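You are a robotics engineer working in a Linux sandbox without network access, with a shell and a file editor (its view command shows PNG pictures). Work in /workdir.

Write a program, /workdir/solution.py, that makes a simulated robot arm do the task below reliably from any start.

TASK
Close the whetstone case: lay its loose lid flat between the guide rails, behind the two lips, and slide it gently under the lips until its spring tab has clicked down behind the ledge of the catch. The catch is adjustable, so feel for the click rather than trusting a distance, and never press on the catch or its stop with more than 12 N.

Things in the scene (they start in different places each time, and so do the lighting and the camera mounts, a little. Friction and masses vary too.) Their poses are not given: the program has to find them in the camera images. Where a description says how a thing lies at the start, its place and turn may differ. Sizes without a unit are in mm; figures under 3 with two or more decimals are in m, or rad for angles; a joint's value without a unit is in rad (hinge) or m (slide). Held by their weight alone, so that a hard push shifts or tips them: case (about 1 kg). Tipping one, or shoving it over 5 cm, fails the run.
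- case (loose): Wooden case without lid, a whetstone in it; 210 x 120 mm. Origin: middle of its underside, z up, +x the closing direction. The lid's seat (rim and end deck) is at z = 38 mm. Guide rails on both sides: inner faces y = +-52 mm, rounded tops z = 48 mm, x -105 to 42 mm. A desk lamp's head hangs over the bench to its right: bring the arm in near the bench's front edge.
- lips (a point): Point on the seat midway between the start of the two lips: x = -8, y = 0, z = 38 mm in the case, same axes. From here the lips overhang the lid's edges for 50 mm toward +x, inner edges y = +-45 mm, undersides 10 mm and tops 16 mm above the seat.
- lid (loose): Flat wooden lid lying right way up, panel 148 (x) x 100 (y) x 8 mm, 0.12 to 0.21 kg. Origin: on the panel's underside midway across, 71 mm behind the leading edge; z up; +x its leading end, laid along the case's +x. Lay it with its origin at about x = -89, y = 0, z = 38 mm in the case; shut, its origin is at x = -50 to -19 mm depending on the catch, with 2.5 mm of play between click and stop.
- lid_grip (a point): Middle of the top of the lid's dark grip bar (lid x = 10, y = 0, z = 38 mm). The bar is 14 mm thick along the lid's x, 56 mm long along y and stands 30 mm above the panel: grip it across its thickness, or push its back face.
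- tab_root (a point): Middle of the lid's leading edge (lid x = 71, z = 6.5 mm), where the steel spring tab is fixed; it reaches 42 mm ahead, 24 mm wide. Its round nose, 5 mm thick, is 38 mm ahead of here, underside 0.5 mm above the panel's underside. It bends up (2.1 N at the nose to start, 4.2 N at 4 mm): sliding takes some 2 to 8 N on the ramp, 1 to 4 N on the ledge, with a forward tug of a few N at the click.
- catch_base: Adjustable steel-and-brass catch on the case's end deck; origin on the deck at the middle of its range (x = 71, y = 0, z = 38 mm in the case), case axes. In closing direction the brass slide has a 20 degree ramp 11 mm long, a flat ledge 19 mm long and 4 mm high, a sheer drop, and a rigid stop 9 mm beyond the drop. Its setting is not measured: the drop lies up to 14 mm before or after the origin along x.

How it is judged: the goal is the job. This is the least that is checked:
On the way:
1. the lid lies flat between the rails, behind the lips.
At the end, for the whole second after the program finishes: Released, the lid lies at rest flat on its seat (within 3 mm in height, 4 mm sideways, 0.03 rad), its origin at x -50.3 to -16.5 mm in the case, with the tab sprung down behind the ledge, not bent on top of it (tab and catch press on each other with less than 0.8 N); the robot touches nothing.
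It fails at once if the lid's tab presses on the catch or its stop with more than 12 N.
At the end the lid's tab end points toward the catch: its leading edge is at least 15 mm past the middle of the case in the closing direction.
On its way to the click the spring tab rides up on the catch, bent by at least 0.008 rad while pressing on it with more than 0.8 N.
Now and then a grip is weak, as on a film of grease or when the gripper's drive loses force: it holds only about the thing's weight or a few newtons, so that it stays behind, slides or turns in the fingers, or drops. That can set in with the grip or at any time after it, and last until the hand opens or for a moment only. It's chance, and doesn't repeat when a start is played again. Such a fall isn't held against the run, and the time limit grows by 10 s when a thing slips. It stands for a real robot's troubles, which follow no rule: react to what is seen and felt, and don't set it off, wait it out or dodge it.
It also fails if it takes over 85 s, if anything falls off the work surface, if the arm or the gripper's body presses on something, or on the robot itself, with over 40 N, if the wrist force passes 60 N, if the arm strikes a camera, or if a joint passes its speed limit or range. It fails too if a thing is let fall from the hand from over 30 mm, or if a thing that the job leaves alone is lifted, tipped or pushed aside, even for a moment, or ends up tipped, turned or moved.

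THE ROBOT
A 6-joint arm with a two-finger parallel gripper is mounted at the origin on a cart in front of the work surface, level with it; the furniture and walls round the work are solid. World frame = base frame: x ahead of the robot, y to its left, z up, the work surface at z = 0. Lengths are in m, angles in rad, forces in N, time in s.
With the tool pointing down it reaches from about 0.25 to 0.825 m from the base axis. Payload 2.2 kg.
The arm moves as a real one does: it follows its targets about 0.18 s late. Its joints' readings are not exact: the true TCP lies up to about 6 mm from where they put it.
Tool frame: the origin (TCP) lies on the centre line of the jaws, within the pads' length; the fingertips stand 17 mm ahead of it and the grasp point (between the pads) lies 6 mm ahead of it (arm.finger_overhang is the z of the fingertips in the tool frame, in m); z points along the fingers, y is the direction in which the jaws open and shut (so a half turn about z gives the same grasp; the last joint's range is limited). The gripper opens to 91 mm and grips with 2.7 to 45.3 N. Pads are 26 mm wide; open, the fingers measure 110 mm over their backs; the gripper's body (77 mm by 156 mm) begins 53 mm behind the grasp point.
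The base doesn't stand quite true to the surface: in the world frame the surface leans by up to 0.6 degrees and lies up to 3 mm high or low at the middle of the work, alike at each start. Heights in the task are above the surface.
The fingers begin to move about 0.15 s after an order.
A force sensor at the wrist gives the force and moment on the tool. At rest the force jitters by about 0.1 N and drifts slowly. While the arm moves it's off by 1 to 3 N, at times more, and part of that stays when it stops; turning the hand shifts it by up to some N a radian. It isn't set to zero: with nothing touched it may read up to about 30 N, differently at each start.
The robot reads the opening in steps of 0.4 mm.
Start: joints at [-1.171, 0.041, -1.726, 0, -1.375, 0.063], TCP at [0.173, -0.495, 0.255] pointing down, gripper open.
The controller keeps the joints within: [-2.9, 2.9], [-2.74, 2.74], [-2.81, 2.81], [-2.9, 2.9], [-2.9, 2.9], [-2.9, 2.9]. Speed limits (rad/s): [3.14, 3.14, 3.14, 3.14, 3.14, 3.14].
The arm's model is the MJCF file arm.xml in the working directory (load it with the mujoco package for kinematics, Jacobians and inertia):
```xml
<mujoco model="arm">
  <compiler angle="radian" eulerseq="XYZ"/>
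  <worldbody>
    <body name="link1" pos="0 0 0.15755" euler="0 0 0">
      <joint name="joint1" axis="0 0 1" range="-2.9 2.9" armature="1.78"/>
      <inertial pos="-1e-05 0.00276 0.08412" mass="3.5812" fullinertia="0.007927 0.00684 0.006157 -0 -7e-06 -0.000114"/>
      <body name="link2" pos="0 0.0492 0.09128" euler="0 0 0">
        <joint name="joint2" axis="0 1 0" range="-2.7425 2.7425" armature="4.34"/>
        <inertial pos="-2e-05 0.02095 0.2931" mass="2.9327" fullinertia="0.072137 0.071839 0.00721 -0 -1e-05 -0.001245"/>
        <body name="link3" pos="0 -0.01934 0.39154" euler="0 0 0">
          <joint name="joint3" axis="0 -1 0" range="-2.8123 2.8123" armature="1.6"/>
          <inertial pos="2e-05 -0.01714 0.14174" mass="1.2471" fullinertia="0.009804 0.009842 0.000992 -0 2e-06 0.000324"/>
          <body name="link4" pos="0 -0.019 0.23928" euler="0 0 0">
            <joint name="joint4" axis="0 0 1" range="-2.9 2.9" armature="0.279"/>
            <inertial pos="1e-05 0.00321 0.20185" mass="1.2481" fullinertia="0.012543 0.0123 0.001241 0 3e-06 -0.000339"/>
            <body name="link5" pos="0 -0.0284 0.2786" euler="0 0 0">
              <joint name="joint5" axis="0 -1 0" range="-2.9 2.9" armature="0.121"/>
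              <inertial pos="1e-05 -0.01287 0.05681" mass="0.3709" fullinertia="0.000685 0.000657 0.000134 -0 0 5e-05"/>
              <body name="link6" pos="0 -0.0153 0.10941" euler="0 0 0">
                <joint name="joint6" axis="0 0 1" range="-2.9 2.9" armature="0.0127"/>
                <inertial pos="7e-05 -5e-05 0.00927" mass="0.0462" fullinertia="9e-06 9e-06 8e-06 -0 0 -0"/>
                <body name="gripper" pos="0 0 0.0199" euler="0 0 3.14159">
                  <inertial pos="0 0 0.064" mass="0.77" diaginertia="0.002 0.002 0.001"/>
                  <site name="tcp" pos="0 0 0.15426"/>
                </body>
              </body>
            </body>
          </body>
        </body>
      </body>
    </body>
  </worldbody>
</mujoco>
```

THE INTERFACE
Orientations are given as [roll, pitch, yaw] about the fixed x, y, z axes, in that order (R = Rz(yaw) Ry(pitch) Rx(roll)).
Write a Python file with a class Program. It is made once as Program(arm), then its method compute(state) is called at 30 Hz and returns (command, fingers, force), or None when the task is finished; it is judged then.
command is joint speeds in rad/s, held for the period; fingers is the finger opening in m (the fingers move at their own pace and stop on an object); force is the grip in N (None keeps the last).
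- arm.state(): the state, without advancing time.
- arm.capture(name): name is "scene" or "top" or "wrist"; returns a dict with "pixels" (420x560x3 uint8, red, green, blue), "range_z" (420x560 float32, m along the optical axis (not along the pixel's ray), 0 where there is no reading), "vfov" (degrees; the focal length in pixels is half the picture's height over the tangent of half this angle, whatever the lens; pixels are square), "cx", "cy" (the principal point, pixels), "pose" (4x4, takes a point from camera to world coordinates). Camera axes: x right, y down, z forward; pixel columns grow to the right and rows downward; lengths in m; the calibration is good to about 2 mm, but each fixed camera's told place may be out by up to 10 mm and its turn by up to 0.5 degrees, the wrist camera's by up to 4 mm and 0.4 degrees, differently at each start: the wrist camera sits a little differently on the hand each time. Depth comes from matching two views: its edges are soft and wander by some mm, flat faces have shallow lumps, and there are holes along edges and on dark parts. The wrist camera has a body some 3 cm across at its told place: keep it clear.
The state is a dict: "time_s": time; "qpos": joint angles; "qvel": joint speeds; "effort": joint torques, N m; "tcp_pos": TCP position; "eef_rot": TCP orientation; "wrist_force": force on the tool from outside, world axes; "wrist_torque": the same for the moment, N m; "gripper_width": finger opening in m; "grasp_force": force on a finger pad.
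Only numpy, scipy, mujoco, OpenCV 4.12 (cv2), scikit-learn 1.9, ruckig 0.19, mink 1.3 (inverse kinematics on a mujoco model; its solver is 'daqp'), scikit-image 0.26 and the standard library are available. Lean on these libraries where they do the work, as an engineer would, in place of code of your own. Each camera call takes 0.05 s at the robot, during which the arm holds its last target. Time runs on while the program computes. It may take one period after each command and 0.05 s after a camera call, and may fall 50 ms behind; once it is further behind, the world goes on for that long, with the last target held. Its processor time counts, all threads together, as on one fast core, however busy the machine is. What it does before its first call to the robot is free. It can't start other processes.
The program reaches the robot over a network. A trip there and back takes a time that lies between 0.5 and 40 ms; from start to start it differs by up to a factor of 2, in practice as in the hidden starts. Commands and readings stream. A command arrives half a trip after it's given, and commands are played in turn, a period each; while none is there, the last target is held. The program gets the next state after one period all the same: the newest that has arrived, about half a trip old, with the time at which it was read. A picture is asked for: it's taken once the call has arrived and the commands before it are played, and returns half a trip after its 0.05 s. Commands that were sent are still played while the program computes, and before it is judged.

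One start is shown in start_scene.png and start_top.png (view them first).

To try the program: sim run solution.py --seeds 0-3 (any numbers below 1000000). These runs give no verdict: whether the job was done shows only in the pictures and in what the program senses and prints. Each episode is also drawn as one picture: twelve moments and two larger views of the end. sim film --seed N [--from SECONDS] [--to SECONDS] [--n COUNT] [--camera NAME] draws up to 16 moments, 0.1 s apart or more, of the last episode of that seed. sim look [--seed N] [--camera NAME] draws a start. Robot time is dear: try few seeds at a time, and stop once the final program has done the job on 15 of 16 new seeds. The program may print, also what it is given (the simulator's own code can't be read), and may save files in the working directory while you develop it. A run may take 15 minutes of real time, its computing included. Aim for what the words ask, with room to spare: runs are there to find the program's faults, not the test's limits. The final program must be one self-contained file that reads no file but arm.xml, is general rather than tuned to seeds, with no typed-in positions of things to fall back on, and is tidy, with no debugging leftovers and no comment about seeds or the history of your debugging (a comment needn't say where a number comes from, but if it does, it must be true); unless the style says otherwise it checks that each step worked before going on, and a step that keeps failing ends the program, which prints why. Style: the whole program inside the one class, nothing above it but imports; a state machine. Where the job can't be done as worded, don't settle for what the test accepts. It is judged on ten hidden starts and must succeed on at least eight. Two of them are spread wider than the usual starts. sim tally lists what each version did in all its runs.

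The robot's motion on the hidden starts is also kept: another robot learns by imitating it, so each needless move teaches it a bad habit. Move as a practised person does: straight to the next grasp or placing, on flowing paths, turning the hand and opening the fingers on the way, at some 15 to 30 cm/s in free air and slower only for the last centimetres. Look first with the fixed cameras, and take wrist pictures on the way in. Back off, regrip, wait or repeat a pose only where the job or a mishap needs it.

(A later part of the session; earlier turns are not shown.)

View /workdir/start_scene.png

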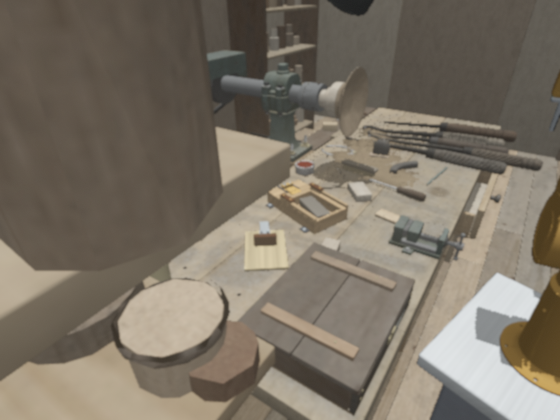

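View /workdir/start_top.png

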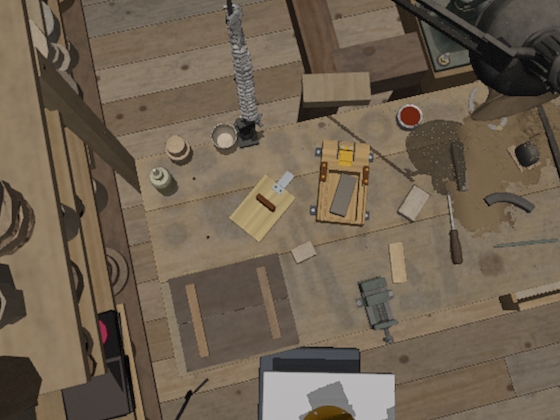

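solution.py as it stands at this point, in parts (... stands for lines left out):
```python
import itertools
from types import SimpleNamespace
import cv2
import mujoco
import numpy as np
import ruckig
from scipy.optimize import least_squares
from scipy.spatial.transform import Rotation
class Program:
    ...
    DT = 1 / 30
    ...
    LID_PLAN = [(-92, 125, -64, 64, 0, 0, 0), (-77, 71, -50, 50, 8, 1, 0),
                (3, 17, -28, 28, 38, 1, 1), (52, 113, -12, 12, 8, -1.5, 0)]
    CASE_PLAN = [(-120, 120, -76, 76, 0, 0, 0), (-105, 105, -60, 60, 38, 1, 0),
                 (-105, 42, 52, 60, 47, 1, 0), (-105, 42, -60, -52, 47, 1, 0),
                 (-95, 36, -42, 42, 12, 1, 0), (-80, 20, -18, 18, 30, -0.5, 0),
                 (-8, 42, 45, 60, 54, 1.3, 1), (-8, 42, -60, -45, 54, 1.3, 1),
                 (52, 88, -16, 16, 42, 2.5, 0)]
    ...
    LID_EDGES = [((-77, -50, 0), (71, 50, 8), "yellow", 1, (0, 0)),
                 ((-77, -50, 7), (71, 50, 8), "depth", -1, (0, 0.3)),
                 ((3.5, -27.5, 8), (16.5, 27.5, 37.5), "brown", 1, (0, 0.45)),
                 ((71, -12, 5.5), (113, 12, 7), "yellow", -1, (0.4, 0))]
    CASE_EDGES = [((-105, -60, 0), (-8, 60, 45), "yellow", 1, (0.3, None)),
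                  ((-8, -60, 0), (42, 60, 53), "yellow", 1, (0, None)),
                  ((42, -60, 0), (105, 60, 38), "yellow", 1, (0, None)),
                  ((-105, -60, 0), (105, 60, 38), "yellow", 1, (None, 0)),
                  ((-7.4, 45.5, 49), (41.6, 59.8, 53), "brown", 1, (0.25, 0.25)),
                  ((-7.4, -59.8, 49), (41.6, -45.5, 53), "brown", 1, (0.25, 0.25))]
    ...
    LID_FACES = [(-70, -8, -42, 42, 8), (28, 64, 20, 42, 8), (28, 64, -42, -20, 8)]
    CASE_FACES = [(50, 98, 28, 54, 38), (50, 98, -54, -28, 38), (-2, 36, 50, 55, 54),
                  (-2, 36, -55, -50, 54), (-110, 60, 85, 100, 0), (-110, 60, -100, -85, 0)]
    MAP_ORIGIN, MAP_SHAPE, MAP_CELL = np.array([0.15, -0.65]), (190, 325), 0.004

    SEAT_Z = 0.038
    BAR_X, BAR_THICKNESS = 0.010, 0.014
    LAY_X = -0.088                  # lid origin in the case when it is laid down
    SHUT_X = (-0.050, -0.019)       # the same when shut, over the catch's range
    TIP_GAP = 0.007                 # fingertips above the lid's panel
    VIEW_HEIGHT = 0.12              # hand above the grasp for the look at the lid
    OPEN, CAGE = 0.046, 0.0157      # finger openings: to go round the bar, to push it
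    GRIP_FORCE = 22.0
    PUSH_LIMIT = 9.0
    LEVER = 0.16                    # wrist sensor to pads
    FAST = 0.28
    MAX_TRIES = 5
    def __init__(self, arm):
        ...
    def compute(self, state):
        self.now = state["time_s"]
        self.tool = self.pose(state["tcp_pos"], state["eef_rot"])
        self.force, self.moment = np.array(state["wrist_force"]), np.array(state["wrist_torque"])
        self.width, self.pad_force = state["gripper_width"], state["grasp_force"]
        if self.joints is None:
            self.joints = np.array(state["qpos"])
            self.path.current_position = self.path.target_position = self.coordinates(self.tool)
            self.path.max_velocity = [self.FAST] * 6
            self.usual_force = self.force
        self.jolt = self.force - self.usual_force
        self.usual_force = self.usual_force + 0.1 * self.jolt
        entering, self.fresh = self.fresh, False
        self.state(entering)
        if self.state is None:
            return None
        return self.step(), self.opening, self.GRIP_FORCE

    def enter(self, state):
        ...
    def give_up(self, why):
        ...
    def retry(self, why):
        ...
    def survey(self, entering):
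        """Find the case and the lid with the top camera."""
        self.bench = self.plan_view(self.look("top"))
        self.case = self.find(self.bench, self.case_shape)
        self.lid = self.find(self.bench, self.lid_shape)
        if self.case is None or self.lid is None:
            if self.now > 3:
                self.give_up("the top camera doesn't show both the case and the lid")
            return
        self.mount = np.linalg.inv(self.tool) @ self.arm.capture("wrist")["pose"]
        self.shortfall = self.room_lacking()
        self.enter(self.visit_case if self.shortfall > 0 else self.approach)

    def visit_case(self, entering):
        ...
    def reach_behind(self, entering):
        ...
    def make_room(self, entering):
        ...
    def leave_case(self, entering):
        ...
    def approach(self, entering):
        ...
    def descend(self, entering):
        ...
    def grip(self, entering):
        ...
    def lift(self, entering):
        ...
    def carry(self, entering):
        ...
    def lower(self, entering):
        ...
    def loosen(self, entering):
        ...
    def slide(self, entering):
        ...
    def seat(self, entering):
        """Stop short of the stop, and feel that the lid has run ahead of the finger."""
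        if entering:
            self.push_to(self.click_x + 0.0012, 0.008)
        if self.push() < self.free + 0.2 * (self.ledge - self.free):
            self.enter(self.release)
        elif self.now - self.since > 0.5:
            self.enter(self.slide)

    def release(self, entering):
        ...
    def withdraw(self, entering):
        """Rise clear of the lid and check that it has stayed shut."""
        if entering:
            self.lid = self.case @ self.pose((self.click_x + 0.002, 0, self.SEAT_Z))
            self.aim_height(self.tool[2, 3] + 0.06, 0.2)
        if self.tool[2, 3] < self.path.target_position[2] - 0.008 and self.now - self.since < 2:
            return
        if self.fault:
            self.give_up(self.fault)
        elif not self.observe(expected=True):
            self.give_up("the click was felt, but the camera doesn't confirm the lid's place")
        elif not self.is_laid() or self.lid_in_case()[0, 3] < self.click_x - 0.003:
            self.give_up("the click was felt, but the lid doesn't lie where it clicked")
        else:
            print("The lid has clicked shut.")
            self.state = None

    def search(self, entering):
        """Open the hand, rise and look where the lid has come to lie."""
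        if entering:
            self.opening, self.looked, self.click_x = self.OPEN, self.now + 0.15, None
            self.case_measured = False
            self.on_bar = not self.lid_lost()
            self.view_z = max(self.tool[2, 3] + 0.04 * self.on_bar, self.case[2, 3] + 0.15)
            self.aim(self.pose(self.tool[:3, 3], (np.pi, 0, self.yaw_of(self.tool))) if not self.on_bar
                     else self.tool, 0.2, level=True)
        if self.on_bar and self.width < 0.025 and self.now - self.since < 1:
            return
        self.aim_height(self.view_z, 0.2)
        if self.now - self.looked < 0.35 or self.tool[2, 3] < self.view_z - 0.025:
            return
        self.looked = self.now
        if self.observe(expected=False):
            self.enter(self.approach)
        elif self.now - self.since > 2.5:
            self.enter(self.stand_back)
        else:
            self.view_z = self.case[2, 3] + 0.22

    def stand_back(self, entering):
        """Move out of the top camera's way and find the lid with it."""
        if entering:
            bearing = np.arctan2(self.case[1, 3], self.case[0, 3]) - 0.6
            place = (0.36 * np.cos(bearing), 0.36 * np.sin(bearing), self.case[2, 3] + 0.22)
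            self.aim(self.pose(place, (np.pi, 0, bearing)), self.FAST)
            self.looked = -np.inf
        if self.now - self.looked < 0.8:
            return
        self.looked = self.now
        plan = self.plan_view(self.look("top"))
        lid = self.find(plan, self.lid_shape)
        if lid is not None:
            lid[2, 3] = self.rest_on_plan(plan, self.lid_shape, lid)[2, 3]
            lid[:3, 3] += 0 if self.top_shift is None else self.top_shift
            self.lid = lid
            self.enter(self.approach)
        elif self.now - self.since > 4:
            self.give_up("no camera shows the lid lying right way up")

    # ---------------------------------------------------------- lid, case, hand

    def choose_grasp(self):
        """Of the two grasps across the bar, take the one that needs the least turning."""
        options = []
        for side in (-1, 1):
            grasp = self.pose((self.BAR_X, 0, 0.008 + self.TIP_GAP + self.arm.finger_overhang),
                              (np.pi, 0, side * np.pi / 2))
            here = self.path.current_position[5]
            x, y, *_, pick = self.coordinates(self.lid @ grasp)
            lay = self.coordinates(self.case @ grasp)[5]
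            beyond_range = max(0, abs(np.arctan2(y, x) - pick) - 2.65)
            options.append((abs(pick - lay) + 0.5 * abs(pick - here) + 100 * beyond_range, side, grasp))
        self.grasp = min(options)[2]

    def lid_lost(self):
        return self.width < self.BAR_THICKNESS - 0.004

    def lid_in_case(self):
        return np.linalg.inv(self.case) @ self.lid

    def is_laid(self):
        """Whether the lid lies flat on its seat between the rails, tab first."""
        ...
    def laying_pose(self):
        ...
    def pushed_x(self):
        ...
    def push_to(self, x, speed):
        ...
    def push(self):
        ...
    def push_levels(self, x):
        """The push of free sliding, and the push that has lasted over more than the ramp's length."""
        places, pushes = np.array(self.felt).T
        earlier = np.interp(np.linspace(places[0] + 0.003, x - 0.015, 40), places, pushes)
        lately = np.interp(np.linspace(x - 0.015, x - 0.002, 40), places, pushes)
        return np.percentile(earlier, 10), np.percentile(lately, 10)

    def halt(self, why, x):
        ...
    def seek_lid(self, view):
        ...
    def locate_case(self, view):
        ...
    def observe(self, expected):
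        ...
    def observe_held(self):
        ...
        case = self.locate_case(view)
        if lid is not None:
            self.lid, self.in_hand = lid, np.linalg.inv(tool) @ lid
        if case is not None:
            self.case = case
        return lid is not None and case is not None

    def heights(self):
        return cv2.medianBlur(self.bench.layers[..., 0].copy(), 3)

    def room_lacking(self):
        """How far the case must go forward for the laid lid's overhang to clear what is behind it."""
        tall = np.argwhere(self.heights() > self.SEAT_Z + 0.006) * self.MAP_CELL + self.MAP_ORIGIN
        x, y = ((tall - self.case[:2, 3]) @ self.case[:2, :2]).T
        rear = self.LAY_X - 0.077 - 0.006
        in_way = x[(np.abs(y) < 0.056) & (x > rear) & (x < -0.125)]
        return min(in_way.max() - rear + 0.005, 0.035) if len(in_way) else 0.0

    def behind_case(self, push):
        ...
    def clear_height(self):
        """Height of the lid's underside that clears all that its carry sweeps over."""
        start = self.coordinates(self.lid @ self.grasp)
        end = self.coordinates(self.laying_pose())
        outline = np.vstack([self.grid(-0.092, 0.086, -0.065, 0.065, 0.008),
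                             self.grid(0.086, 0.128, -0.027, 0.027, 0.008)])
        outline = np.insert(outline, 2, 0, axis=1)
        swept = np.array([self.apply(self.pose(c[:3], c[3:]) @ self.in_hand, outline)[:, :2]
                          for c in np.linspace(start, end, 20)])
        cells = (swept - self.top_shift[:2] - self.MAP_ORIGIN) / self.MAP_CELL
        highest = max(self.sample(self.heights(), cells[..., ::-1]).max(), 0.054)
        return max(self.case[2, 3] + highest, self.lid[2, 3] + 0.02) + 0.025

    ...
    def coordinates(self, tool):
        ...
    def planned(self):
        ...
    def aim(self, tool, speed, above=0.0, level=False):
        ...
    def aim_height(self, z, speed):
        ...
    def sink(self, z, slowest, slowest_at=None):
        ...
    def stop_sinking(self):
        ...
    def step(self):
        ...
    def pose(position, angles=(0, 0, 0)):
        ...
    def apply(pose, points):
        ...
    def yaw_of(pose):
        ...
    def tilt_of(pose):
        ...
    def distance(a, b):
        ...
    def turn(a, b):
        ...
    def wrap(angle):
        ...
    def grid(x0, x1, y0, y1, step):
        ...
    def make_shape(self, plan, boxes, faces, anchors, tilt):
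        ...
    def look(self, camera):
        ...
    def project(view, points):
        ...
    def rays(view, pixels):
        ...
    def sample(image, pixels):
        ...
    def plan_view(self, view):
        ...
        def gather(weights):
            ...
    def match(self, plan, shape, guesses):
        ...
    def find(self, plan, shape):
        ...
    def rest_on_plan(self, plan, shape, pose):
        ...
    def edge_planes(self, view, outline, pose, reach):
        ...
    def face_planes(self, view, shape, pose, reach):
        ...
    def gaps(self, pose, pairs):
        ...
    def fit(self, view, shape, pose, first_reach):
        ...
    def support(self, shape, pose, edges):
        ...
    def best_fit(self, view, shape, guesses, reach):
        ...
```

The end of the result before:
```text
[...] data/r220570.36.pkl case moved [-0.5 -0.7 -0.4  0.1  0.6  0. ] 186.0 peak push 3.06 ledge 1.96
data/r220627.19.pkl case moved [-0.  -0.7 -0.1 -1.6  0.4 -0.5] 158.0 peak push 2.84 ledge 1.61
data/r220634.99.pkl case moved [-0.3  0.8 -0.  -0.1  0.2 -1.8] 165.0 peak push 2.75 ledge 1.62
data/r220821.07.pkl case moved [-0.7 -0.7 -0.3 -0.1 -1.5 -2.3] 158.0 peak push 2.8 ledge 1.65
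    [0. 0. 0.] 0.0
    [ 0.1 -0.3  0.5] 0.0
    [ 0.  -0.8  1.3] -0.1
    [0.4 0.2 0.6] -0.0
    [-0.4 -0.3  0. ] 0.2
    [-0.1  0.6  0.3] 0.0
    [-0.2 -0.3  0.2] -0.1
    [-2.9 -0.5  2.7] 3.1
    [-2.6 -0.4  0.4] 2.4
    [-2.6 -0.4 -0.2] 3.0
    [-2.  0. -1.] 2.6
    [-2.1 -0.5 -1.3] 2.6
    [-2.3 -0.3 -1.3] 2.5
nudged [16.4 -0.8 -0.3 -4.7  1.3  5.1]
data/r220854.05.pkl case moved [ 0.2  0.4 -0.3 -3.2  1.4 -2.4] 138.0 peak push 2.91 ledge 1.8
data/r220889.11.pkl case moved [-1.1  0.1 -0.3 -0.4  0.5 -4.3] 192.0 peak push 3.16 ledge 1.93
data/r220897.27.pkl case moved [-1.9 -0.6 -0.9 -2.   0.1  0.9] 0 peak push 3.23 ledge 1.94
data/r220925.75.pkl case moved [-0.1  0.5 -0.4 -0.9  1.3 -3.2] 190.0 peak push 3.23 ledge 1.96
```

```bash
cd /workdir; python - <<'E'
import re
s=open('solution.py').read()
def rep(a,b):
    global s
    assert s.count(a)>=1,a
    s=s.replace(a,b)
def between(a,b,new):
    global s
    i=s.index(a);j=s.index(b,i) if b else len(s)
    s=s[:i]+new+s[j:]
s=re.sub(r"\n *self\.dbg[^\n]*","",s)
rep("LAY_X = -0.088","LAY_X = -0.089")
rep('''        self.width, self.pad_force = state["gripper_width"], state["grasp_force"]
''','''        self.width = state["gripper_width"]
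        if state["grasp_force"] > 1 or self.joints is None:
            self.last_held = self.tool
''')
between("    def search","    def stand_back",'''    def search(self, entering):
        """Open the hand, rise and look where the lid has come to lie."""
        if entering:
            self.opening, self.looked = self.OPEN, self.now + 0.15
            self.click_x, self.case_measured = None, False
            self.at_bar = not self.lid_lost()
            self.view_z = max(self.tool[2, 3] + 0.04 * self.at_bar, self.case[2, 3] + 0.15)
            upright = self.pose(self.last_held[:3, 3], (np.pi, 0, self.yaw_of(self.tool)))
            self.aim(self.tool if self.at_bar else upright, 0.2, level=True)
        if self.at_bar and self.width < 0.025 and self.now - self.since < 1:
            return
        self.aim_height(self.view_z, 0.2)
        in_place = np.linalg.norm(self.tool[:3, 3] - self.path.target_position[:3]) < 0.03
        if self.now - self.looked < 0.35 or not in_place and self.now - self.since < 3:
            return
        self.looked = self.now
        if self.observe(expected=False):
            self.enter(self.approach)
        elif self.view_z < self.case[2, 3] + 0.2:
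            self.view_z = self.case[2, 3] + 0.21
        else:
            self.enter(self.stand_back)

''')
rep('''        return np.percentile(earlier, 10), np.percentile(lately, 10)''','''        # A near catch leaves hardly any free sliding to measure, hence the cap.
        return min(np.percentile(earlier, 10), 0.75), np.percentile(lately, 10)''')
rep("        elif self.now - self.since > 0.5:\n            self.enter(self.slide)","        elif self.now - self.since > 0.5 or self.push() > self.ledge:\n            self.enter(self.slide)")
between("        if self.fault:","    def search",'''        if self.fault:
            return self.give_up(self.fault)
        if not self.observe(expected=True):
            return self.give_up("the click was felt, but the camera doesn't confirm the lid's place")
        # A tab that is still on the ledge holds the lid's leading edge up against the lips.
        lid = self.lid_in_case()
        if not self.is_laid() or lid[0, 3] < self.click_x - 0.003 or lid[2, 0] > 0.01:
            return self.give_up("the click was felt, but the lid doesn't lie flat where it clicked")
        print(f"Clicked shut: the lid lies at {np.round(1000 * lid[:3, 3], 1)} mm in the case; "
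              f"the hardest push was {max(push for _, push in self.felt):.1f} N.")
        self.state = None

''')
between("    def choose_grasp","    def lid_lost",'''    def choose_grasp(self):
        """Of the two grasps across the bar, take the one with room that needs the least turning."""
        options = []
        for side in (-1, 1):
            grasp = self.pose((self.BAR_X, 0, 0.008 + self.TIP_GAP + self.arm.finger_overhang),
                              (np.pi, 0, side * np.pi / 2))
            x, y, *_, pick = self.coordinates(self.lid @ grasp)
            lay = self.coordinates(self.case @ grasp)[5]
            turning = abs(pick - lay) + 0.5 * abs(pick - self.path.current_position[5])
            beyond_range = max(0, abs(np.arctan2(y, x) - pick) - 2.65)
            camera = (self.lid @ grasp @ self.mount)[:3, 3]
            crowded = self.highest(camera[:2] + self.grid(-0.035, 0.035, -0.035, 0.035, 0.005)) > camera[2] - 0.035
            options.append((turning + 100 * beyond_range + 10 * crowded, side, grasp))
        self.grasp = min(options)[2]

''')
between("    def heights","    def room_lacking",'''    def highest(self, places):
        """The height of the tallest thing that the top camera saw at these places."""
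        shift = 0 if self.top_shift is None else self.top_shift[:2]
        cells = (places - shift - self.MAP_ORIGIN) / self.MAP_CELL
        return self.sample(self.heights, cells.reshape(1, -1, 2)[..., ::-1]).max()

''')
rep("np.argwhere(self.heights() >","np.argwhere(self.heights >")
between("        cells = (swept","        return max(self.case[2, 3] + highest","        highest = max(self.highest(swept), 0.054)\n")
rep('''        self.bench = self.plan_view(self.look("top"))
        self.case = self.find(self.bench, self.case_shape)
        self.lid = self.find(self.bench, self.lid_shape)''','''        plan = self.plan_view(self.look("top"))
        self.case, self.lid = self.find(plan, self.case_shape), self.find(plan, self.lid_shape)
        self.heights = cv2.medianBlur(plan.layers[..., 0].copy(), 3)''')
open('solution.py','w').write(s)
E
cat solution.py
```

```text
import itertools
from types import SimpleNamespace

import cv2
import mujoco
import numpy as np
import ruckig
from scipy.optimize import least_squares
from scipy.spatial.transform import Rotation


class Program:
    """Lays the lid on the whetstone case and pushes it shut until the click is felt.

    States: survey > approach > descend > grip > lift > carry > lower > loosen > slide >
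    seat > release > withdraw. A lost or badly laid lid leads to search (and stand_back),
    and from there back to approach. If the lid would have no room behind the case,
    visit_case > reach_behind > make_room > leave_case come before approach.
    Poses are 4x4 matrices; lengths are in m unless marked mm.
    """

    DT = 1 / 30

    # Plan views for finding things: x range, y range, top (mm), yellowness, redness.
    # Later boxes are painted over earlier ones; the first is the bench round the thing.
    LID_PLAN = [(-92, 125, -64, 64, 0, 0, 0), (-77, 71, -50, 50, 8, 1, 0),
                (3, 17, -28, 28, 38, 1, 1), (52, 113, -12, 12, 8, -1.5, 0)]
    CASE_PLAN = [(-120, 120, -76, 76, 0, 0, 0), (-105, 105, -60, 60, 38, 1, 0),
                 (-105, 42, 52, 60, 47, 1, 0), (-105, 42, -60, -52, 47, 1, 0),
                 (-95, 36, -42, 42, 12, 1, 0), (-80, 20, -18, 18, 30, -0.5, 0),
                 (-8, 42, 45, 60, 54, 1.3, 1), (-8, 42, -60, -45, 54, 1.3, 1),
                 (52, 88, -16, 16, 42, 2.5, 0)]
    # Boxes (mm) whose outlines are fitted: the channel they show in, whether it is higher (+1) or
    # lower inside them, and the shares of their lengthwise and crosswise edges that a fit must
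    # match (None: these edges aren't used). Bevelled parts are taken a little small.
    LID_EDGES = [((-77, -50, 0), (71, 50, 8), "yellow", 1, (0, 0)),
                 ((-77, -50, 7), (71, 50, 8), "depth", -1, (0, 0.3)),
                 ((3.5, -27.5, 8), (16.5, 27.5, 37.5), "brown", 1, (0, 0.45)),
                 ((71, -12, 5.5), (113, 12, 7), "yellow", -1, (0.4, 0))]
    CASE_EDGES = [((-105, -60, 0), (-8, 60, 45), "yellow", 1, (0.3, None)),
                  ((-8, -60, 0), (42, 60, 53), "yellow", 1, (0, None)),
                  ((42, -60, 0), (105, 60, 38), "yellow", 1, (0, None)),
                  ((-105, -60, 0), (105, 60, 38), "yellow", 1, (None, 0)),
                  ((-7.4, 45.5, 49), (41.6, 59.8, 53), "brown", 1, (0.25, 0.25)),
                  ((-7.4, -59.8, 49), (41.6, -45.5, 53), "brown", 1, (0.25, 0.25))]
    # Level faces (mm) that are fitted to the depth: x range, y range, height.
    LID_FACES = [(-70, -8, -42, 42, 8), (28, 64, 20, 42, 8), (28, 64, -42, -20, 8)]
    CASE_FACES = [(50, 98, 28, 54, 38), (50, 98, -54, -28, 38), (-2, 36, 50, 55, 54),
                  (-2, 36, -55, -50, 54), (-110, 60, 85, 100, 0), (-110, 60, -100, -85, 0)]
    MAP_ORIGIN, MAP_SHAPE, MAP_CELL = np.array([0.15, -0.65]), (190, 325), 0.004

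    SEAT_Z = 0.038
    BAR_X, BAR_THICKNESS = 0.010, 0.014
    LAY_X = -0.089                  # lid origin in the case when it is laid down
    SHUT_X = (-0.050, -0.019)       # the same when shut, over the catch's range
    TIP_GAP = 0.007                 # fingertips above the lid's panel
    VIEW_HEIGHT = 0.12              # hand above the grasp for the look at the lid
    OPEN, CAGE = 0.046, 0.0157      # finger openings: to go round the bar, to push it
    GRIP_FORCE = 22.0
    PUSH_LIMIT = 9.0
    LEVER = 0.16                    # wrist sensor to pads
    FAST = 0.28
    MAX_TRIES = 5

    def __init__(self, arm):
        cv2.setNumThreads(1)
        self.arm = arm
        self.model = mujoco.MjModel.from_xml_path("arm.xml")
        self.data = mujoco.MjData(self.model)
        self.otg = ruckig.Ruckig(6, self.DT)
        self.path = ruckig.InputParameter(6)
        self.path_out = ruckig.OutputParameter(6)
        self.path.max_acceleration = [0.8] * 3 + [4.0] * 3
        self.path.max_jerk = [6.0] * 3 + [30.0] * 3
        self.lid_shape = self.make_shape(self.LID_PLAN, self.LID_EDGES, self.LID_FACES,
                                         [(self.BAR_X, 0)], tilt=0.3)
        self.case_shape = self.make_shape(self.CASE_PLAN, self.CASE_EDGES, self.CASE_FACES,
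                                          [(0.017, 0.0525), (0.017, -0.0525)], tilt=0.004)
        self.state, self.fresh, self.since = self.survey, True, 0.0
        self.joints = self.usual_force = None
        self.opening = self.OPEN
        self.tries, self.case_measured = 0, False
        self.top_shift = self.click_x = self.fault = None

    def compute(self, state):
        self.now = state["time_s"]
        self.tool = self.pose(state["tcp_pos"], state["eef_rot"])
        self.force, self.moment = np.array(state["wrist_force"]), np.array(state["wrist_torque"])
        self.width = state["gripper_width"]
        if state["grasp_force"] > 1 or self.joints is None:
            self.last_held = self.tool
        if self.joints is None:
            self.joints = np.array(state["qpos"])
            self.path.current_position = self.path.target_position = self.coordinates(self.tool)
            self.path.max_velocity = [self.FAST] * 6
            self.usual_force = self.force
        self.jolt = self.force - self.usual_force
        self.usual_force = self.usual_force + 0.1 * self.jolt
        entering, self.fresh = self.fresh, False
        self.state(entering)
        if self.state is None:
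            return None
        return self.step(), self.opening, self.GRIP_FORCE

    def enter(self, state):
        self.state, self.fresh, self.since = state, True, self.now

    def give_up(self, why):
        print(f"Stopped: {why}.")
        self.state = None

    def retry(self, why):
        """Let go, find the lid again and start over, unless that has happened too often."""
        self.tries += 1
        if self.tries >= self.MAX_TRIES:
            return self.give_up(f"{why}, after {self.tries} tries")
        print(f"Trying again: {why}.")
        self.enter(self.search)

    # ------------------------------------------------------------------ states

    def survey(self, entering):
        """Find the case and the lid with the top camera."""
        plan = self.plan_view(self.look("top"))
        self.case, self.lid = self.find(plan, self.case_shape), self.find(plan, self.lid_shape)
        self.heights = cv2.medianBlur(plan.layers[..., 0].copy(), 3)
        if self.case is None or self.lid is None:
            if self.now > 3:
                self.give_up("the top camera doesn't show both the case and the lid")
            return
        self.mount = np.linalg.inv(self.tool) @ self.arm.capture("wrist")["pose"]
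        self.shortfall = self.room_lacking()
        self.enter(self.visit_case if self.shortfall > 0 else self.approach)

    def visit_case(self, entering):
        """Swing over the case's rear end and measure the case on the way down."""
        goal = self.behind_case(-0.01)
        if entering:
            self.aim(goal, self.FAST, above=self.VIEW_HEIGHT)
        if self.distance(self.tool, goal) > 0.025:
            return
        case = self.locate_case(self.look("wrist"))
        if case is not None:
            self.top_shift, self.case = case[:3, 3] - self.case[:3, 3], case
            self.lid[:3, 3] += self.top_shift
            self.enter(self.reach_behind)
        elif self.now - self.since > 5:
            self.give_up("the wrist camera doesn't show the case")

    def reach_behind(self, entering):
        """Bring the fingertips down behind the case's rear wall."""
        goal = self.behind_case(-0.01)
        if entering:
            self.aim(goal, 0.15, level=True)
        self.sink(goal[2, 3] + (0 if self.distance(self.planned(), goal) < 0.004 else 0.03), 0.04)
        if np.linalg.norm(self.jolt) > 10 or self.now - self.since > 4:
            self.stop_sinking()
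            self.give_up("there is no room for the lid, nor for the fingers, behind the case")
        elif self.tool[2, 3] < goal[2, 3] + 0.006:
            self.enter(self.make_room)

    def make_room(self, entering):
        """Ease the case forward by as much as the lid's overhang lacks."""
        goal = self.behind_case(self.shortfall)
        if entering:
            self.aim(goal, 0.025)
            self.rest_force = self.force
        if (self.distance(self.tool, goal) < 0.002 or self.now - self.since > 4
                or np.linalg.norm(self.force - self.rest_force) > 25):
            self.enter(self.leave_case)

    def leave_case(self, entering):
        """Rise from behind the case and check that it has moved."""
        if entering:
            self.aim(self.tool @ self.pose((-0.01, 0, -0.1)), 0.2)
        if self.tool[2, 3] < self.case[2, 3] + 0.11 and self.now - self.since < 2:
            return
        before = self.case
        self.case, self.case_measured = before @ self.pose((self.shortfall, 0, 0)), False
        case = self.locate_case(self.look("wrist"))
        if case is None or (case - before)[:3, 3] @ before[:3, 0] < self.shortfall - 0.006:
            return self.give_up("the case didn't move to make room for the lid")
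        self.case, self.case_measured = case, False
        self.enter(self.approach)

    def approach(self, entering):
        """Swing over the lid and take a wrist picture of it on the way down."""
        if entering:
            self.choose_grasp()
            self.aim(self.lid @ self.grasp, self.FAST, above=self.VIEW_HEIGHT)
        goal = self.lid @ self.grasp
        if self.distance(self.planned(), goal) < 0.06:
            self.aim_height(goal[2, 3] + 0.06, 0.15)
        if self.distance(self.tool, goal) > 0.025 or self.turn(self.tool, goal) > 0.25:
            return
        if self.observe(expected=False):
            self.enter(self.descend)
        else:
            self.retry("the wrist camera doesn't show the lid")

    def descend(self, entering):
        """Bring the open fingers down round the grip bar."""
        goal = self.lid @ self.grasp
        if entering:
            self.aim(goal, 0.15, level=True)
        lined_up = self.distance(self.planned(), goal) < 0.008 and self.turn(self.planned(), goal) < 0.1
        self.sink(goal[2, 3] + (0 if lined_up else 0.035), 0.05)
        if np.linalg.norm(self.jolt) > 10 or self.now - self.since > 5:
            self.stop_sinking()
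            self.retry("the fingers didn't get down round the bar")
        elif np.linalg.norm(self.tool[:3, 3] - goal[:3, 3]) < 0.01:
            self.enter(self.loosen if self.is_laid() else self.grip)

    def grip(self, entering):
        """Shut the fingers on the bar."""
        if entering:
            self.opening, self.held_since = 0.0, None
        if self.lid_lost() or self.now - self.since > 2:
            return self.retry("the fingers didn't shut on the bar")
        if self.width > self.BAR_THICKNESS + 0.002:
            return
        self.held_since = self.held_since or self.now
        if self.now - self.held_since > 0.09:
            self.in_hand = np.linalg.inv(self.grasp)
            self.enter(self.lift)

    def lift(self, entering):
        """Raise the lid until it clears whatever lies on its way to the case."""
        if entering:
            self.carry_z = self.clear_height() + self.grasp[2, 3]
            self.aim_height(self.carry_z, 0.2)
        if self.lid_lost():
            return self.retry("the lid stayed behind")
        self.lid = self.tool @ self.in_hand
        if self.planned()[2, 3] > self.carry_z - 0.025:
            self.enter(self.carry)

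    def carry(self, entering):
        """Bring the lid over its place, and measure both lid and case in one picture."""
        goal = self.laying_pose()
        if entering:
            self.aim(goal, self.FAST, level=True)
            self.pictures = 0
        if self.lid_lost():
            return self.retry("the lid slipped from the fingers")
        if np.linalg.norm(self.jolt) > 20:
            return self.give_up("the lid struck something on its way to the case")
        if self.distance(self.planned(), goal) < 0.02 and self.turn(self.planned(), goal) < 0.2:
            self.aim_height(goal[2, 3] + 0.04, 0.12)
        if self.distance(self.tool, goal) > 0.015 or self.turn(self.tool, goal) > 0.1:
            if self.now - self.since > 8:
                self.give_up("the arm doesn't reach the case")
            return
        # A lid that can't be made out in the hand is set down too: loosen then finds how it lies.
        self.pictures += 1
        if self.observe_held() or self.pictures >= 4:
            self.enter(self.lower)

    def lower(self, entering):
        """Lower the lid between the rails until the seat is felt."""
        goal = self.laying_pose()
        if entering:
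            self.aim(goal, 0.1, level=True)
        if self.lid_lost():
            return self.retry("the lid slipped from the fingers")
        lined_up = self.distance(self.planned(), goal) < 0.003 and self.turn(self.planned(), goal) < 0.03
        self.sink(goal[2, 3] + (-0.004 if lined_up else 0.02), 0.008, slowest_at=goal[2, 3])
        self.lid = self.tool @ self.in_hand
        height = self.tool[2, 3] - goal[2, 3]
        if self.jolt[2] > (1.8 if height < 0.003 else 5.0) or height < -0.002 or self.now - self.since > 5:
            self.stop_sinking()
            self.enter(self.loosen)

    def loosen(self, entering):
        """Leave the bar a little play so that the lid settles, and check how it lies."""
        if entering:
            self.opening = self.CAGE
        if self.now - self.since < 0.28 or self.width > self.CAGE + 0.001:
            if self.now - self.since > 1.2:
                self.retry("the bar doesn't lie square between the fingers")
            return
        if not self.observe(expected=True):
            return self.retry("the lid isn't where it was laid")
        if not self.is_laid():
            return self.retry("the lid doesn't lie flat between the rails")
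        self.grasp[:2, 3] = (np.linalg.inv(self.lid) @ self.tool)[:2, 3]
        self.enter(self.slide)

    def slide(self, entering):
        """Push the bar's back face, feeling for the ramp, the ledge and the click."""
        if entering and self.click_x is None:
            self.rest_force, self.rest_moment = self.force, self.moment
            self.felt, self.ramp_x = [], np.inf
        x, push = self.pushed_x(), self.push()
        if push > 1.1 and self.felt and x > self.felt[0][0] + 0.005:
            self.ramp_x = min(self.ramp_x, x)
        # The drop comes 20 to 30 mm after the ramp is first felt; slow down well before it.
        near_drop = x > min(self.ramp_x + 0.011, self.SHUT_X[1] - 0.022)
        self.push_to(self.SHUT_X[1] + 0.006, 0.008 if near_drop else 0.022)
        if not self.felt or x > self.felt[-1][0]:
            self.felt.append((x, push))
        self.free, self.ledge = self.push_levels(x)
        on_ledge = x > self.SHUT_X[0] - 0.007 and self.ledge > self.free + 0.35
        if on_ledge and push < 0.6 * self.ledge:
< truncated lines 305-574 >
...("position", self.tool[2, 3]), ("velocity", 0.0), ("acceleration", 0.0)):
            values = list(getattr(self.path, "current_" + name))
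            values[2] = value
            setattr(self.path, "current_" + name, values)
        self.aim_height(self.tool[2, 3], 0.05)

    def step(self):
        """Advance the path by one period and return the joint speeds that follow it."""
        self.otg.update(self.path, self.path_out)
        self.path_out.pass_to_input(self.path)
        goal, joints, jacobian = self.planned(), self.joints.copy(), np.zeros((6, 6))
        for _ in range(3):
            self.data.qpos[:] = joints
            mujoco.mj_kinematics(self.model, self.data)
            mujoco.mj_comPos(self.model, self.data)
            mujoco.mj_jacSite(self.model, self.data, jacobian[:3], jacobian[3:], 0)
            turn = Rotation.from_matrix(goal[:3, :3] @ self.data.site_xmat[0].reshape(3, 3).T)
            error = np.r_[goal[:3, 3] - self.data.site_xpos[0], turn.as_rotvec()]
            joints += np.linalg.solve(jacobian.T @ jacobian + 1e-5 * np.eye(6), jacobian.T @ error)
        joints = np.clip(joints, *(0.985 * self.model.jnt_range.T))
        speeds = (joints - self.joints) / self.DT
        speeds /= max(1.0, np.abs(speeds).max() / 2.5)
        self.joints += speeds * self.DT
        return speeds

    # ---------------------------------------------------------------- geometry

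    @staticmethod
    def pose(position, angles=(0, 0, 0)):
        matrix = np.eye(4)
        matrix[:3, :3] = Rotation.from_euler("xyz", angles).as_matrix()
        matrix[:3, 3] = position
        return matrix

    @staticmethod
    def apply(pose, points):
        return points @ pose[:3, :3].T + pose[:3, 3]

    @staticmethod
    def yaw_of(pose):
        return np.arctan2(pose[1, 0], pose[0, 0])

    @staticmethod
    def tilt_of(pose):
        return np.arccos(min(1.0, abs(pose[2, 2])))

    @staticmethod
    def distance(a, b):
        """Distance between two poses as seen from above."""
        return np.linalg.norm(a[:2, 3] - b[:2, 3])

    @staticmethod
    def turn(a, b):
        return Rotation.from_matrix(a[:3, :3].T @ b[:3, :3]).magnitude()

    @staticmethod
    def wrap(angle):
        return (angle + np.pi) % (2 * np.pi) - np.pi

    # -------------------------------------------------------------- perception

    @staticmethod
    def grid(x0, x1, y0, y1, step):
        xs = np.linspace(x0, x1, int((x1 - x0) / step) + 2)
        ys = np.linspace(y0, y1, int((y1 - y0) / step) + 2)
        return np.stack(np.meshgrid(xs, ys), -1).reshape(-1, 2)

    def make_shape(self, plan, boxes, faces, anchors, tilt):
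        """Turn a thing's description into sample points for find() and fit()."""
        xy = self.grid(*plan[0][:4], 7)
        looks = np.zeros((len(xy), 3))
        for x0, x1, y0, y1, *values in plan:
            looks[np.all((xy >= (x0, y0)) & (xy <= (x1, y1)), axis=1)] = values
        looks -= looks.mean(0)
        outlines = []
        for low, high, channel, sign, share in boxes:
            corners, rows = np.array([low, high]) / 1000, []
            spacing = 0.0025 if channel == "brown" else 0.004
            for axis, i, j in itertools.product(range(2), range(2), range(2)):
                if share[axis] is None:
                    continue
                a, b = (axis + 1) % 3, (axis + 2) % 3
                for along in np.arange(corners[0, axis] + 0.0025, corners[1, axis] - 0.002, spacing):
                    row = np.zeros((4, 3))      # point, direction, normals of the two faces
                    row[0, [axis, a, b]] = along, corners[i, a], corners[j, b]
                    row[1, axis], row[2, a], row[3, b] = 1, 2 * i - 1, 2 * j - 1
                    rows.append(row)
            outlines.append(SimpleNamespace(rows=np.array(rows), channel=channel, sign=sign,
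                                            share=np.array([part or 0 for part in share])))
        tops = [np.insert(self.grid(*face[:4], 10), 2, face[4], axis=1) for face in faces]
        return SimpleNamespace(xy=xy / 1000, outlines=outlines, tilt=tilt,
                               looks=looks / np.linalg.norm(looks, axis=0),
                               tops=np.vstack(tops) / 1000, anchors=np.array(anchors))

    def look(self, camera):
        """Take a picture; colours become log ratios, which shadows hardly change."""
        shot = self.arm.capture(camera)
        red, green, blue = cv2.split(cv2.log(cv2.blur(shot["pixels"].astype("f4"), (3, 3)) + 2))
        depth = cv2.medianBlur(shot["range_z"], 3)
        valid = (depth > 0).astype("f4")
        filled = cv2.blur(depth, (7, 7)) / np.maximum(cv2.blur(valid, (7, 7)), 1e-3)
        return SimpleNamespace(
            red=red - green, yellow=green - blue, brown=red - 1.2 * green + 1,
            depth=np.where(depth > 0, depth, filled),
            pose=np.array(shot["pose"]), centre=np.array([shot["cx"], shot["cy"]]),
            focal=depth.shape[0] / 2 / np.tan(np.radians(shot["vfov"]) / 2))

    @staticmethod
    def project(view, points):
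        local = (points - view.pose[:3, 3]) @ view.pose[:3, :3]
        return local[:, :2] / local[:, 2:] * view.focal + view.centre, local[:, 2]

    @staticmethod
    def rays(view, pixels):
        return np.c_[(pixels - view.centre) / view.focal, np.ones(len(pixels))] @ view.pose[:3, :3].T

    @staticmethod
    def sample(image, pixels):
        """Interpolate an image at an (n, m, 2) array of pixels; 0 outside it."""
        return cv2.remap(image, pixels.astype("f4"), None, cv2.INTER_LINEAR)

    def plan_view(self, view):
        """Height, yellowness and redness of the bench, seen from straight above."""
        stride = 1 if view.pose[2, 3] > 0.8 else 2
        rows, cols = np.array(np.nonzero(view.depth[::stride, ::stride] > 0)) * stride
        points = view.pose[:3, 3] + self.rays(view, np.c_[cols, rows]) * view.depth[rows, cols, None]
        cells = np.rint((points[:, :2] - self.MAP_ORIGIN) / self.MAP_CELL).astype(int)
        keep = np.all((cells >= 0) & (cells < self.MAP_SHAPE), axis=1)
        keep &= (points[:, 2] > -0.04) & (points[:, 2] < min(0.2, view.pose[2, 3] - 0.17))
        index = np.ravel_multi_index(cells[keep].T, self.MAP_SHAPE)
        values = np.c_[points[:, 2], view.yellow[rows, cols], view.red[rows, cols]][keep]
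        bench = np.median(values[::7], axis=0)

        def gather(weights):
            total = np.bincount(index, weights, np.prod(self.MAP_SHAPE)).reshape(self.MAP_SHAPE)
            return cv2.GaussianBlur(total.astype("f4"), (0, 0), 0.6)

        count = np.maximum(gather(None), 1e-3)
        layers = np.dstack([gather(column) / count for column in (values - bench).T])
        return SimpleNamespace(layers=layers, count=count, bench_z=bench[0])

    def match(self, plan, shape, guesses):
        """Correlation of the plan view with a shape at each (x, y, yaw)."""
        spots = guesses[:, :1] + 1j * guesses[:, 1:2] + np.exp(1j * guesses[:, 2:]) * (shape.xy @ (1, 1j))
        cells = (np.dstack([spots.imag, spots.real]) - self.MAP_ORIGIN[::-1]) / self.MAP_CELL
        seen = self.sample(plan.layers, cells)
        scores = []
        for k in range(3):
            layer = seen[..., k] - seen[..., k].mean(1, keepdims=True)
            scores.append(layer @ shape.looks[:, k] / (np.linalg.norm(layer, axis=1) + 1e-6))
        return np.mean(scores, axis=0)

    def find(self, plan, shape):
        """Search the plan view for a thing, starting from dark red spots; None if absent."""
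        red = plan.layers[..., 2].copy()
        spots = cv2.GaussianBlur(red, (0, 0), 2.5) - cv2.GaussianBlur(red, (0, 0), 7)
        peaks = np.argwhere((spots == cv2.dilate(spots, np.ones((7, 7)))) & (spots > 0.015))
        if len(peaks) == 0:
            return None
        peaks = peaks[np.argsort(-spots[tuple(peaks.T)])[:20]] * self.MAP_CELL + self.MAP_ORIGIN
        yaws = np.arange(36) * np.pi / 18
        offsets = (shape.anchors @ (1, 1j))[:, None] * np.exp(1j * yaws)
        origins = (peaks @ (1, 1j))[:, None, None] - offsets
        guesses = np.c_[origins.real.ravel(), origins.imag.ravel(), np.resize(yaws, origins.size)]
        nudges = np.array(list(itertools.product((-1, 0, 1), repeat=3))) * (0.008, 0.008, 0.09)
        for scale, count in ((1, 8), (1, 3), (0.5, 2), (0.25, 1)):
            best = guesses[np.argsort(-self.match(plan, shape, guesses))[:count]]
            guesses = (best[:, None] + scale * nudges).reshape(-1, 3)
        scores = self.match(plan, shape, guesses)
        if scores.max() < 0.4:
            return None
        x, y, yaw = guesses[scores.argmax()]
        return self.pose((x, y, plan.bench_z), (0, 0, yaw))

    def rest_on_plan(self, plan, shape, pose):
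        """Give a pose from find() the height and tilt that the plan view shows."""
        cells = (self.apply(pose, shape.tops)[None, :, 1::-1] - self.MAP_ORIGIN[::-1]) / self.MAP_CELL
        seen = self.sample(plan.count, cells)[0] > 1
        heights = (self.sample(plan.layers, cells)[0, :, 0] - shape.tops[:, 2])[seen]
        if len(heights) < 10:
            return pose
        terms = np.c_[shape.tops[seen, :2], np.ones(len(heights))]
        along, across, height = least_squares(lambda c: terms @ c - heights, (0, 0, np.median(heights)),
                                              loss="soft_l1", f_scale=0.001).x
        return pose @ self.pose((0, 0, height), (np.arctan(across), -np.arctan(along), 0))

    def edge_planes(self, view, outline, pose, reach):
        """Pair an outline's points with the planes through the camera in which edges are seen.

        Returns rows of (point, plane normal, plane offset, weight, edge's axis), and the
        axes of all the points that are in view.
        """
        eye, turn, rows = view.pose[:3, 3], pose[:3, :3], outline.rows
        facing = np.einsum("nij,nj->ni", rows[:, 2:], (eye - pose[:3, 3]) @ turn - rows[:, 0]) > 0
        rows = rows[facing[:, 0] != facing[:, 1]]
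        points, along = self.apply(pose, rows[:, 0]), rows[:, 1] @ turn.T
        pixels, depth = self.project(view, points)
        tangent = self.project(view, points + 1e-3 * along)[0] - pixels
        outside = self.project(view, points + 1e-3 * (rows[:, 2] + rows[:, 3]) @ turn.T)[0] - pixels
        normal = tangent[:, ::-1] * (1, -1) / np.linalg.norm(tangent, axis=1, keepdims=True)
        normal *= np.where(np.sum(normal * outside, axis=1, keepdims=True) < 0, -1, 1)
        half = int(np.clip(reach * view.focal / depth.mean(), 2, 50)) + 3
        steps = np.arange(-half, half + 1)
        lines = pixels[:, None] + normal[:, None] * steps[:, None]
        profile = self.sample(getattr(view, outline.channel), lines)
        rise = outline.sign * (profile[:, :-4] + profile[:, 1:-3] - profile[:, 3:-1] - profile[:, 4:]) / 2
        nearest = depth - 1.1 * (rows[:, 0, 2].max() - rows[:, 0, 2]) - 0.008 - reach
        hidden = self.sample(view.depth, lines) < nearest[:, None]
        hidden = cv2.dilate(hidden.astype("u1"), np.ones((1, 7))) > 0
        rise[hidden[:, 2:-2]] = 0
        peak = np.argmax(rise[:, 1:-1], axis=1) + 1
        before, at, after = (rise[np.arange(len(rise)), peak + k] for k in (-1, 0, 1))
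        least_rise, weight = {"depth": (0.003, 0.5), "yellow": (0.05, 1), "brown": (0.1, 1)}[outline.channel]
        good = (at > least_rise) & (at >= np.maximum(before, after)) & ~hidden[:, half]
        shift = steps[peak + 2] + 0.5 * (after - before) / np.maximum(2 * at - before - after, 1e-6)
        planes = np.cross(self.rays(view, pixels + normal * shift[:, None]), along)
        planes /= np.linalg.norm(planes, axis=1, keepdims=True)
        axes = rows[:, 1].argmax(axis=1)
        pairs = np.c_[rows[:, 0], planes, planes @ eye, np.full(len(rows), weight), axes]
        return pairs[good], axes[~hidden[:, half]]

    def face_planes(self, view, shape, pose, reach):
        """Pair points on level faces with the planes through their depth readings."""
        pixels, depth = self.project(view, self.apply(pose, shape.tops))
        seen = self.sample(view.depth, pixels[None])[0]
        hits = view.pose[:3, 3] + self.rays(view, pixels) * seen[:, None]
        up = np.tile(pose[:3, 2], (len(hits), 1))
        rows = np.c_[shape.tops, up, hits @ pose[:3, 2], np.ones(len(hits))]
        return rows[np.abs(seen - depth) < 0.004 + 1.5 * reach]

    def gaps(self, pose, pairs):
        return np.sum(self.apply(pose, pairs[:, :3]) * pairs[:, 3:6], axis=1) - pairs[:, 6]

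    def fit(self, view, shape, pose, first_reach):
        """Refine a pose on the picture's edges and depth; returns its support and the pose."""
        for reach in np.geomspace(first_reach, 0.002, 4):
            edges = [self.edge_planes(view, outline, pose, reach) for outline in shape.outlines]
            faces = self.face_planes(view, shape, pose, reach)
            pairs = np.vstack([found[:, :8] for found, _ in edges] + [faces])
            if len(faces) < 10 or len(pairs) < len(faces) + 20:
                return 0, pose
            normals, weights, scale = pairs[:, 3:6], pairs[:, 7], reach / 4
            slopes = np.c_[normals, np.cross(pairs[:, :3] @ pose[:3, :3].T, normals)]
            # Small steps and a level pose are preferred where the picture leaves them open.
            prior = np.diag([0.05] * 3 + [2 * scale / shape.tilt] * 2 + [0.005])
            matrix = np.vstack([slopes * weights[:, None], prior])
            offset = np.r_[self.gaps(pose, pairs) * weights, prior @ (0, 0, 0, -pose[1, 2], pose[0, 2], 0)]
            change = least_squares(lambda d: matrix @ d + offset, np.zeros(6), lambda d: matrix.copy(),
                                   loss="cauchy", f_scale=scale, x_scale="jac", ftol=1e-3, gtol=None,
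                                   max_nfev=12).x
            pose = pose.copy()
            pose[:3, :3] = Rotation.from_rotvec(change[3:]).as_matrix() @ pose[:3, :3]
            pose[:3, 3] += change[:3]
        return self.support(shape, pose, edges), pose

    def support(self, shape, pose, edges):
        """How many edge points bear a pose out; 0 if a part is missing that should be seen."""
        total = np.zeros(2)
        for outline, (found, in_view) in zip(shape.outlines, edges):
            close = np.abs(self.gaps(pose, found)) < 0.0015
            matched = np.bincount(found[close, 8].astype(int), minlength=2)
            visible = np.bincount(in_view, minlength=2)
            if np.any((visible >= 8) & (matched < outline.share * visible)):
                return 0
            total += matched
        return total.sum() if total[0] >= 20 and total[1] >= 4 else 0

    def best_fit(self, view, shape, guesses, reach):
        """The best supported of the poses that the guesses lead to; None if none is supported."""
        support, pose = max((self.fit(view, shape, guess, reach) for guess in guesses), key=lambda f: f[0])
        return pose if support else None
```

```bash
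cd /workdir; python - <<'E'
s=open('solution.py').read()
def rep(a,b):
    global s
    assert s.count(a)==1,a
    s=s.replace(a,b)
rep('''        if self.distance(self.tool, goal) > 0.025:
            return
        case = self.locate_case(self.look("wrist"))
''','''        case = self.locate_case(self.look("wrist")) if self.distance(self.tool, goal) < 0.025 else None
''')
rep('''        elif self.now - self.since > 5:
            self.give_up("the wrist camera doesn't show the case")''','''        elif self.now - self.since > 6:
            self.give_up("the wrist camera doesn't show the case")''')
rep("Swing over the case's rear end and measure the case on the way down.","Swing over the case's rear end and measure the case with the wrist camera.")
rep('''self.turn(self.tool, goal) > 0.25:
            return
''','''self.turn(self.tool, goal) > 0.25:
            if self.now - self.since > 8:
                self.give_up("the arm doesn't reach the lid")
            return
''')
rep('''            crowded = self.highest(camera[:2] + self.grid(-0.035, 0.035, -0.035, 0.035, 0.005)) > camera[2] - 0.035
''','''            round_camera = camera[:2] + self.grid(-0.035, 0.035, -0.035, 0.035, 0.005)
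            crowded = self.highest(round_camera) > camera[2] - 0.035
''')
rep('''        """Turn a thing's description into sample points for find() and fit()."""''','''        """Turn a thing's description into sample points for find() and fit().

        anchors are the middles of its dark red parts; tilt is how far from level it may lie.
        """''')
open('solution.py','w').write(s)
E
cat > mk.sh <<'E'
cat solution.py devtail.py > dev.py
mk(){ cp dev.py $1; cat >> $1 <<X
    def hook(s,st,r):
        if not hasattr(s,'t0') and ($2): s.t0=s.now;print('INJECT',end=' ')
        if hasattr(s,'t0') and s.now-s.t0<$3: return r[0],$4,r[2]
        return r
X
}
mk dropA.py "s.state.__name__=='carry' and s.now-s.since>0.7" 0.1 0.02
cat >> dropA.py <<'X'
    def observe(s,expected):
        return False if s.state.__name__=='search' else super().observe(expected)
X
mk dropB.py "s.state.__name__=='lower' and s.now-s.since>0.1" 0.1 0.02
mk slipC.py "s.state.__name__=='carry' and s.now-s.since>0.6" 0.05 0.0145
E
bash mk.sh; sim run dropA.py --seeds 12; sim run dropB.py --seeds 13; sim run slipC.py --seeds 14
```

```text
seed 12: ran (26.99 s, 0.07 s of it while the program computed)
  peaks (forces smoothed over 0.04 s; joint_speed as a share of its limit): {'wrist_N': 8.54, 'joint_speed': 0.44}
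  printed:
    0.00 survey  | 0.23 approach  | 3.84 descend [-84.3, 296.7, 0.0, -2.1, -2.0, 2627.2]
    4.78 grip  | 5.41 lift  | 5.94 carry  | INJECT Trying again: the lid slipped from the fingers.
    7.08 search  | 9.04 stand_back  | 9.15 approach  | Trying again: the wrist camera doesn't show the lid.
    11.50 search  | 12.90 stand_back  | 13.01 approach  | 15.32 descend [-80.6, 197.2, 0.2, -3.6, -2.8, 1812.6]
    16.28 grip  | 16.92 lift  | 17.42 carry  | 19.10 lower [-95.1, 10.2, 80.1, 10.2, 3.8, 28.6]
    20.83 loosen  | 21.21 slide [-87.8, 0.3, 37.6, -3.0, -3.9, -1.4]
    24.57 seat  | 24.61 release  | 24.91 withdraw  | Clicked shut: the lid lies at [-41.8   0.4  38.1] mm in the case; the hardest push was 3.0 N.
    
     data/r221060.77.pkl
    final [-41.8, 0.4, 38.1, -0.9, -3.6, 3.1] free/ledge 0.28 1.68 click -0.044327356360492946
seed 12 drawn, picture: /workdir/pics/film_70_12.png
1 run
seed 13: ran (16.94 s, 0.07 s of it while the program computed)
  peaks (forces smoothed over 0.04 s; joint_speed as a share of its limit): {'wrist_N': 58.41, 'joint_speed': 0.38}
  printed:
    0.00 survey  | 0.25 approach  | 3.73 descend [-131.4, 254.5, 0.0, -7.8, 2.9, 1498.7]
    4.70 grip  | 5.33 lift  | 5.83 carry  | INJECT 7.38 lower [-88.8, 7.2, 80.6, 7.2, -1.9, 13.4]
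    Trying again: the lid slipped from the fingers.
    7.88 search  | 8.60 approach  | 8.71 descend [-95.9, -2.1, 38.0, 0.5, -1.9, 11.7]
    9.78 loosen  | 10.42 slide [-95.7, -1.3, 37.7, -0.8, -0.5, 10.9]
    14.52 seat  | 14.55 release  | 14.85 withdraw  | Clicked shut: the lid lies at [-36.4  -1.3  38.1] mm in the case; the hardest push was 2.9 N.
    
     data/r221086.32.pkl
    final [-36.4, -1.3, 38.1, -1.3, -3.7, 2.2] free/ledge 0.48 1.69 click -0.03908153612819678
seed 13 drawn, picture: /workdir/pics/film_71_13.png
1 run
seed 14: ran (21.41 s, 0.09 s of it while the program computed)
  peaks (forces smoothed over 0.04 s; joint_speed as a share of its limit): {'wrist_N': 6.93, 'joint_speed': 0.42}
  printed:
    0.00 survey  | 0.27 approach  | 3.92 descend [-63.8, 318.9, 0.0, -3.5, -1.5, 2533.9]
    4.95 grip  | 5.58 lift  | 6.08 carry  | INJECT Trying again: the lid slipped from the fingers.
    7.02 search  | 8.47 approach  | 8.58 descend [-69.4, 229.5, -0.1, -4.7, -0.3, 1860.2]
    9.98 grip  | 10.62 lift  | 11.12 carry  | 12.83 lower [-96.0, 3.4, 79.7, 10.5, -3.0, 46.3]
    14.47 loosen  | 14.85 slide [-87.9, 0.2, 37.5, -3.5, -2.3, -1.6]
    18.95 seat  | 19.02 release  | 19.32 withdraw  | Clicked shut: the lid lies at [-28.   -0.5  37.2] mm in the case; the hardest push was 2.8 N.
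    
     data/r221116.53.pkl
    final [-28.0, -0.5, 37.2, -4.1, -4.5, -0.1] free/ledge 0.34 1.67 click -0.031058824857266062
seed 14 drawn, picture: /workdir/pics/film_72_14.png
1 run
```

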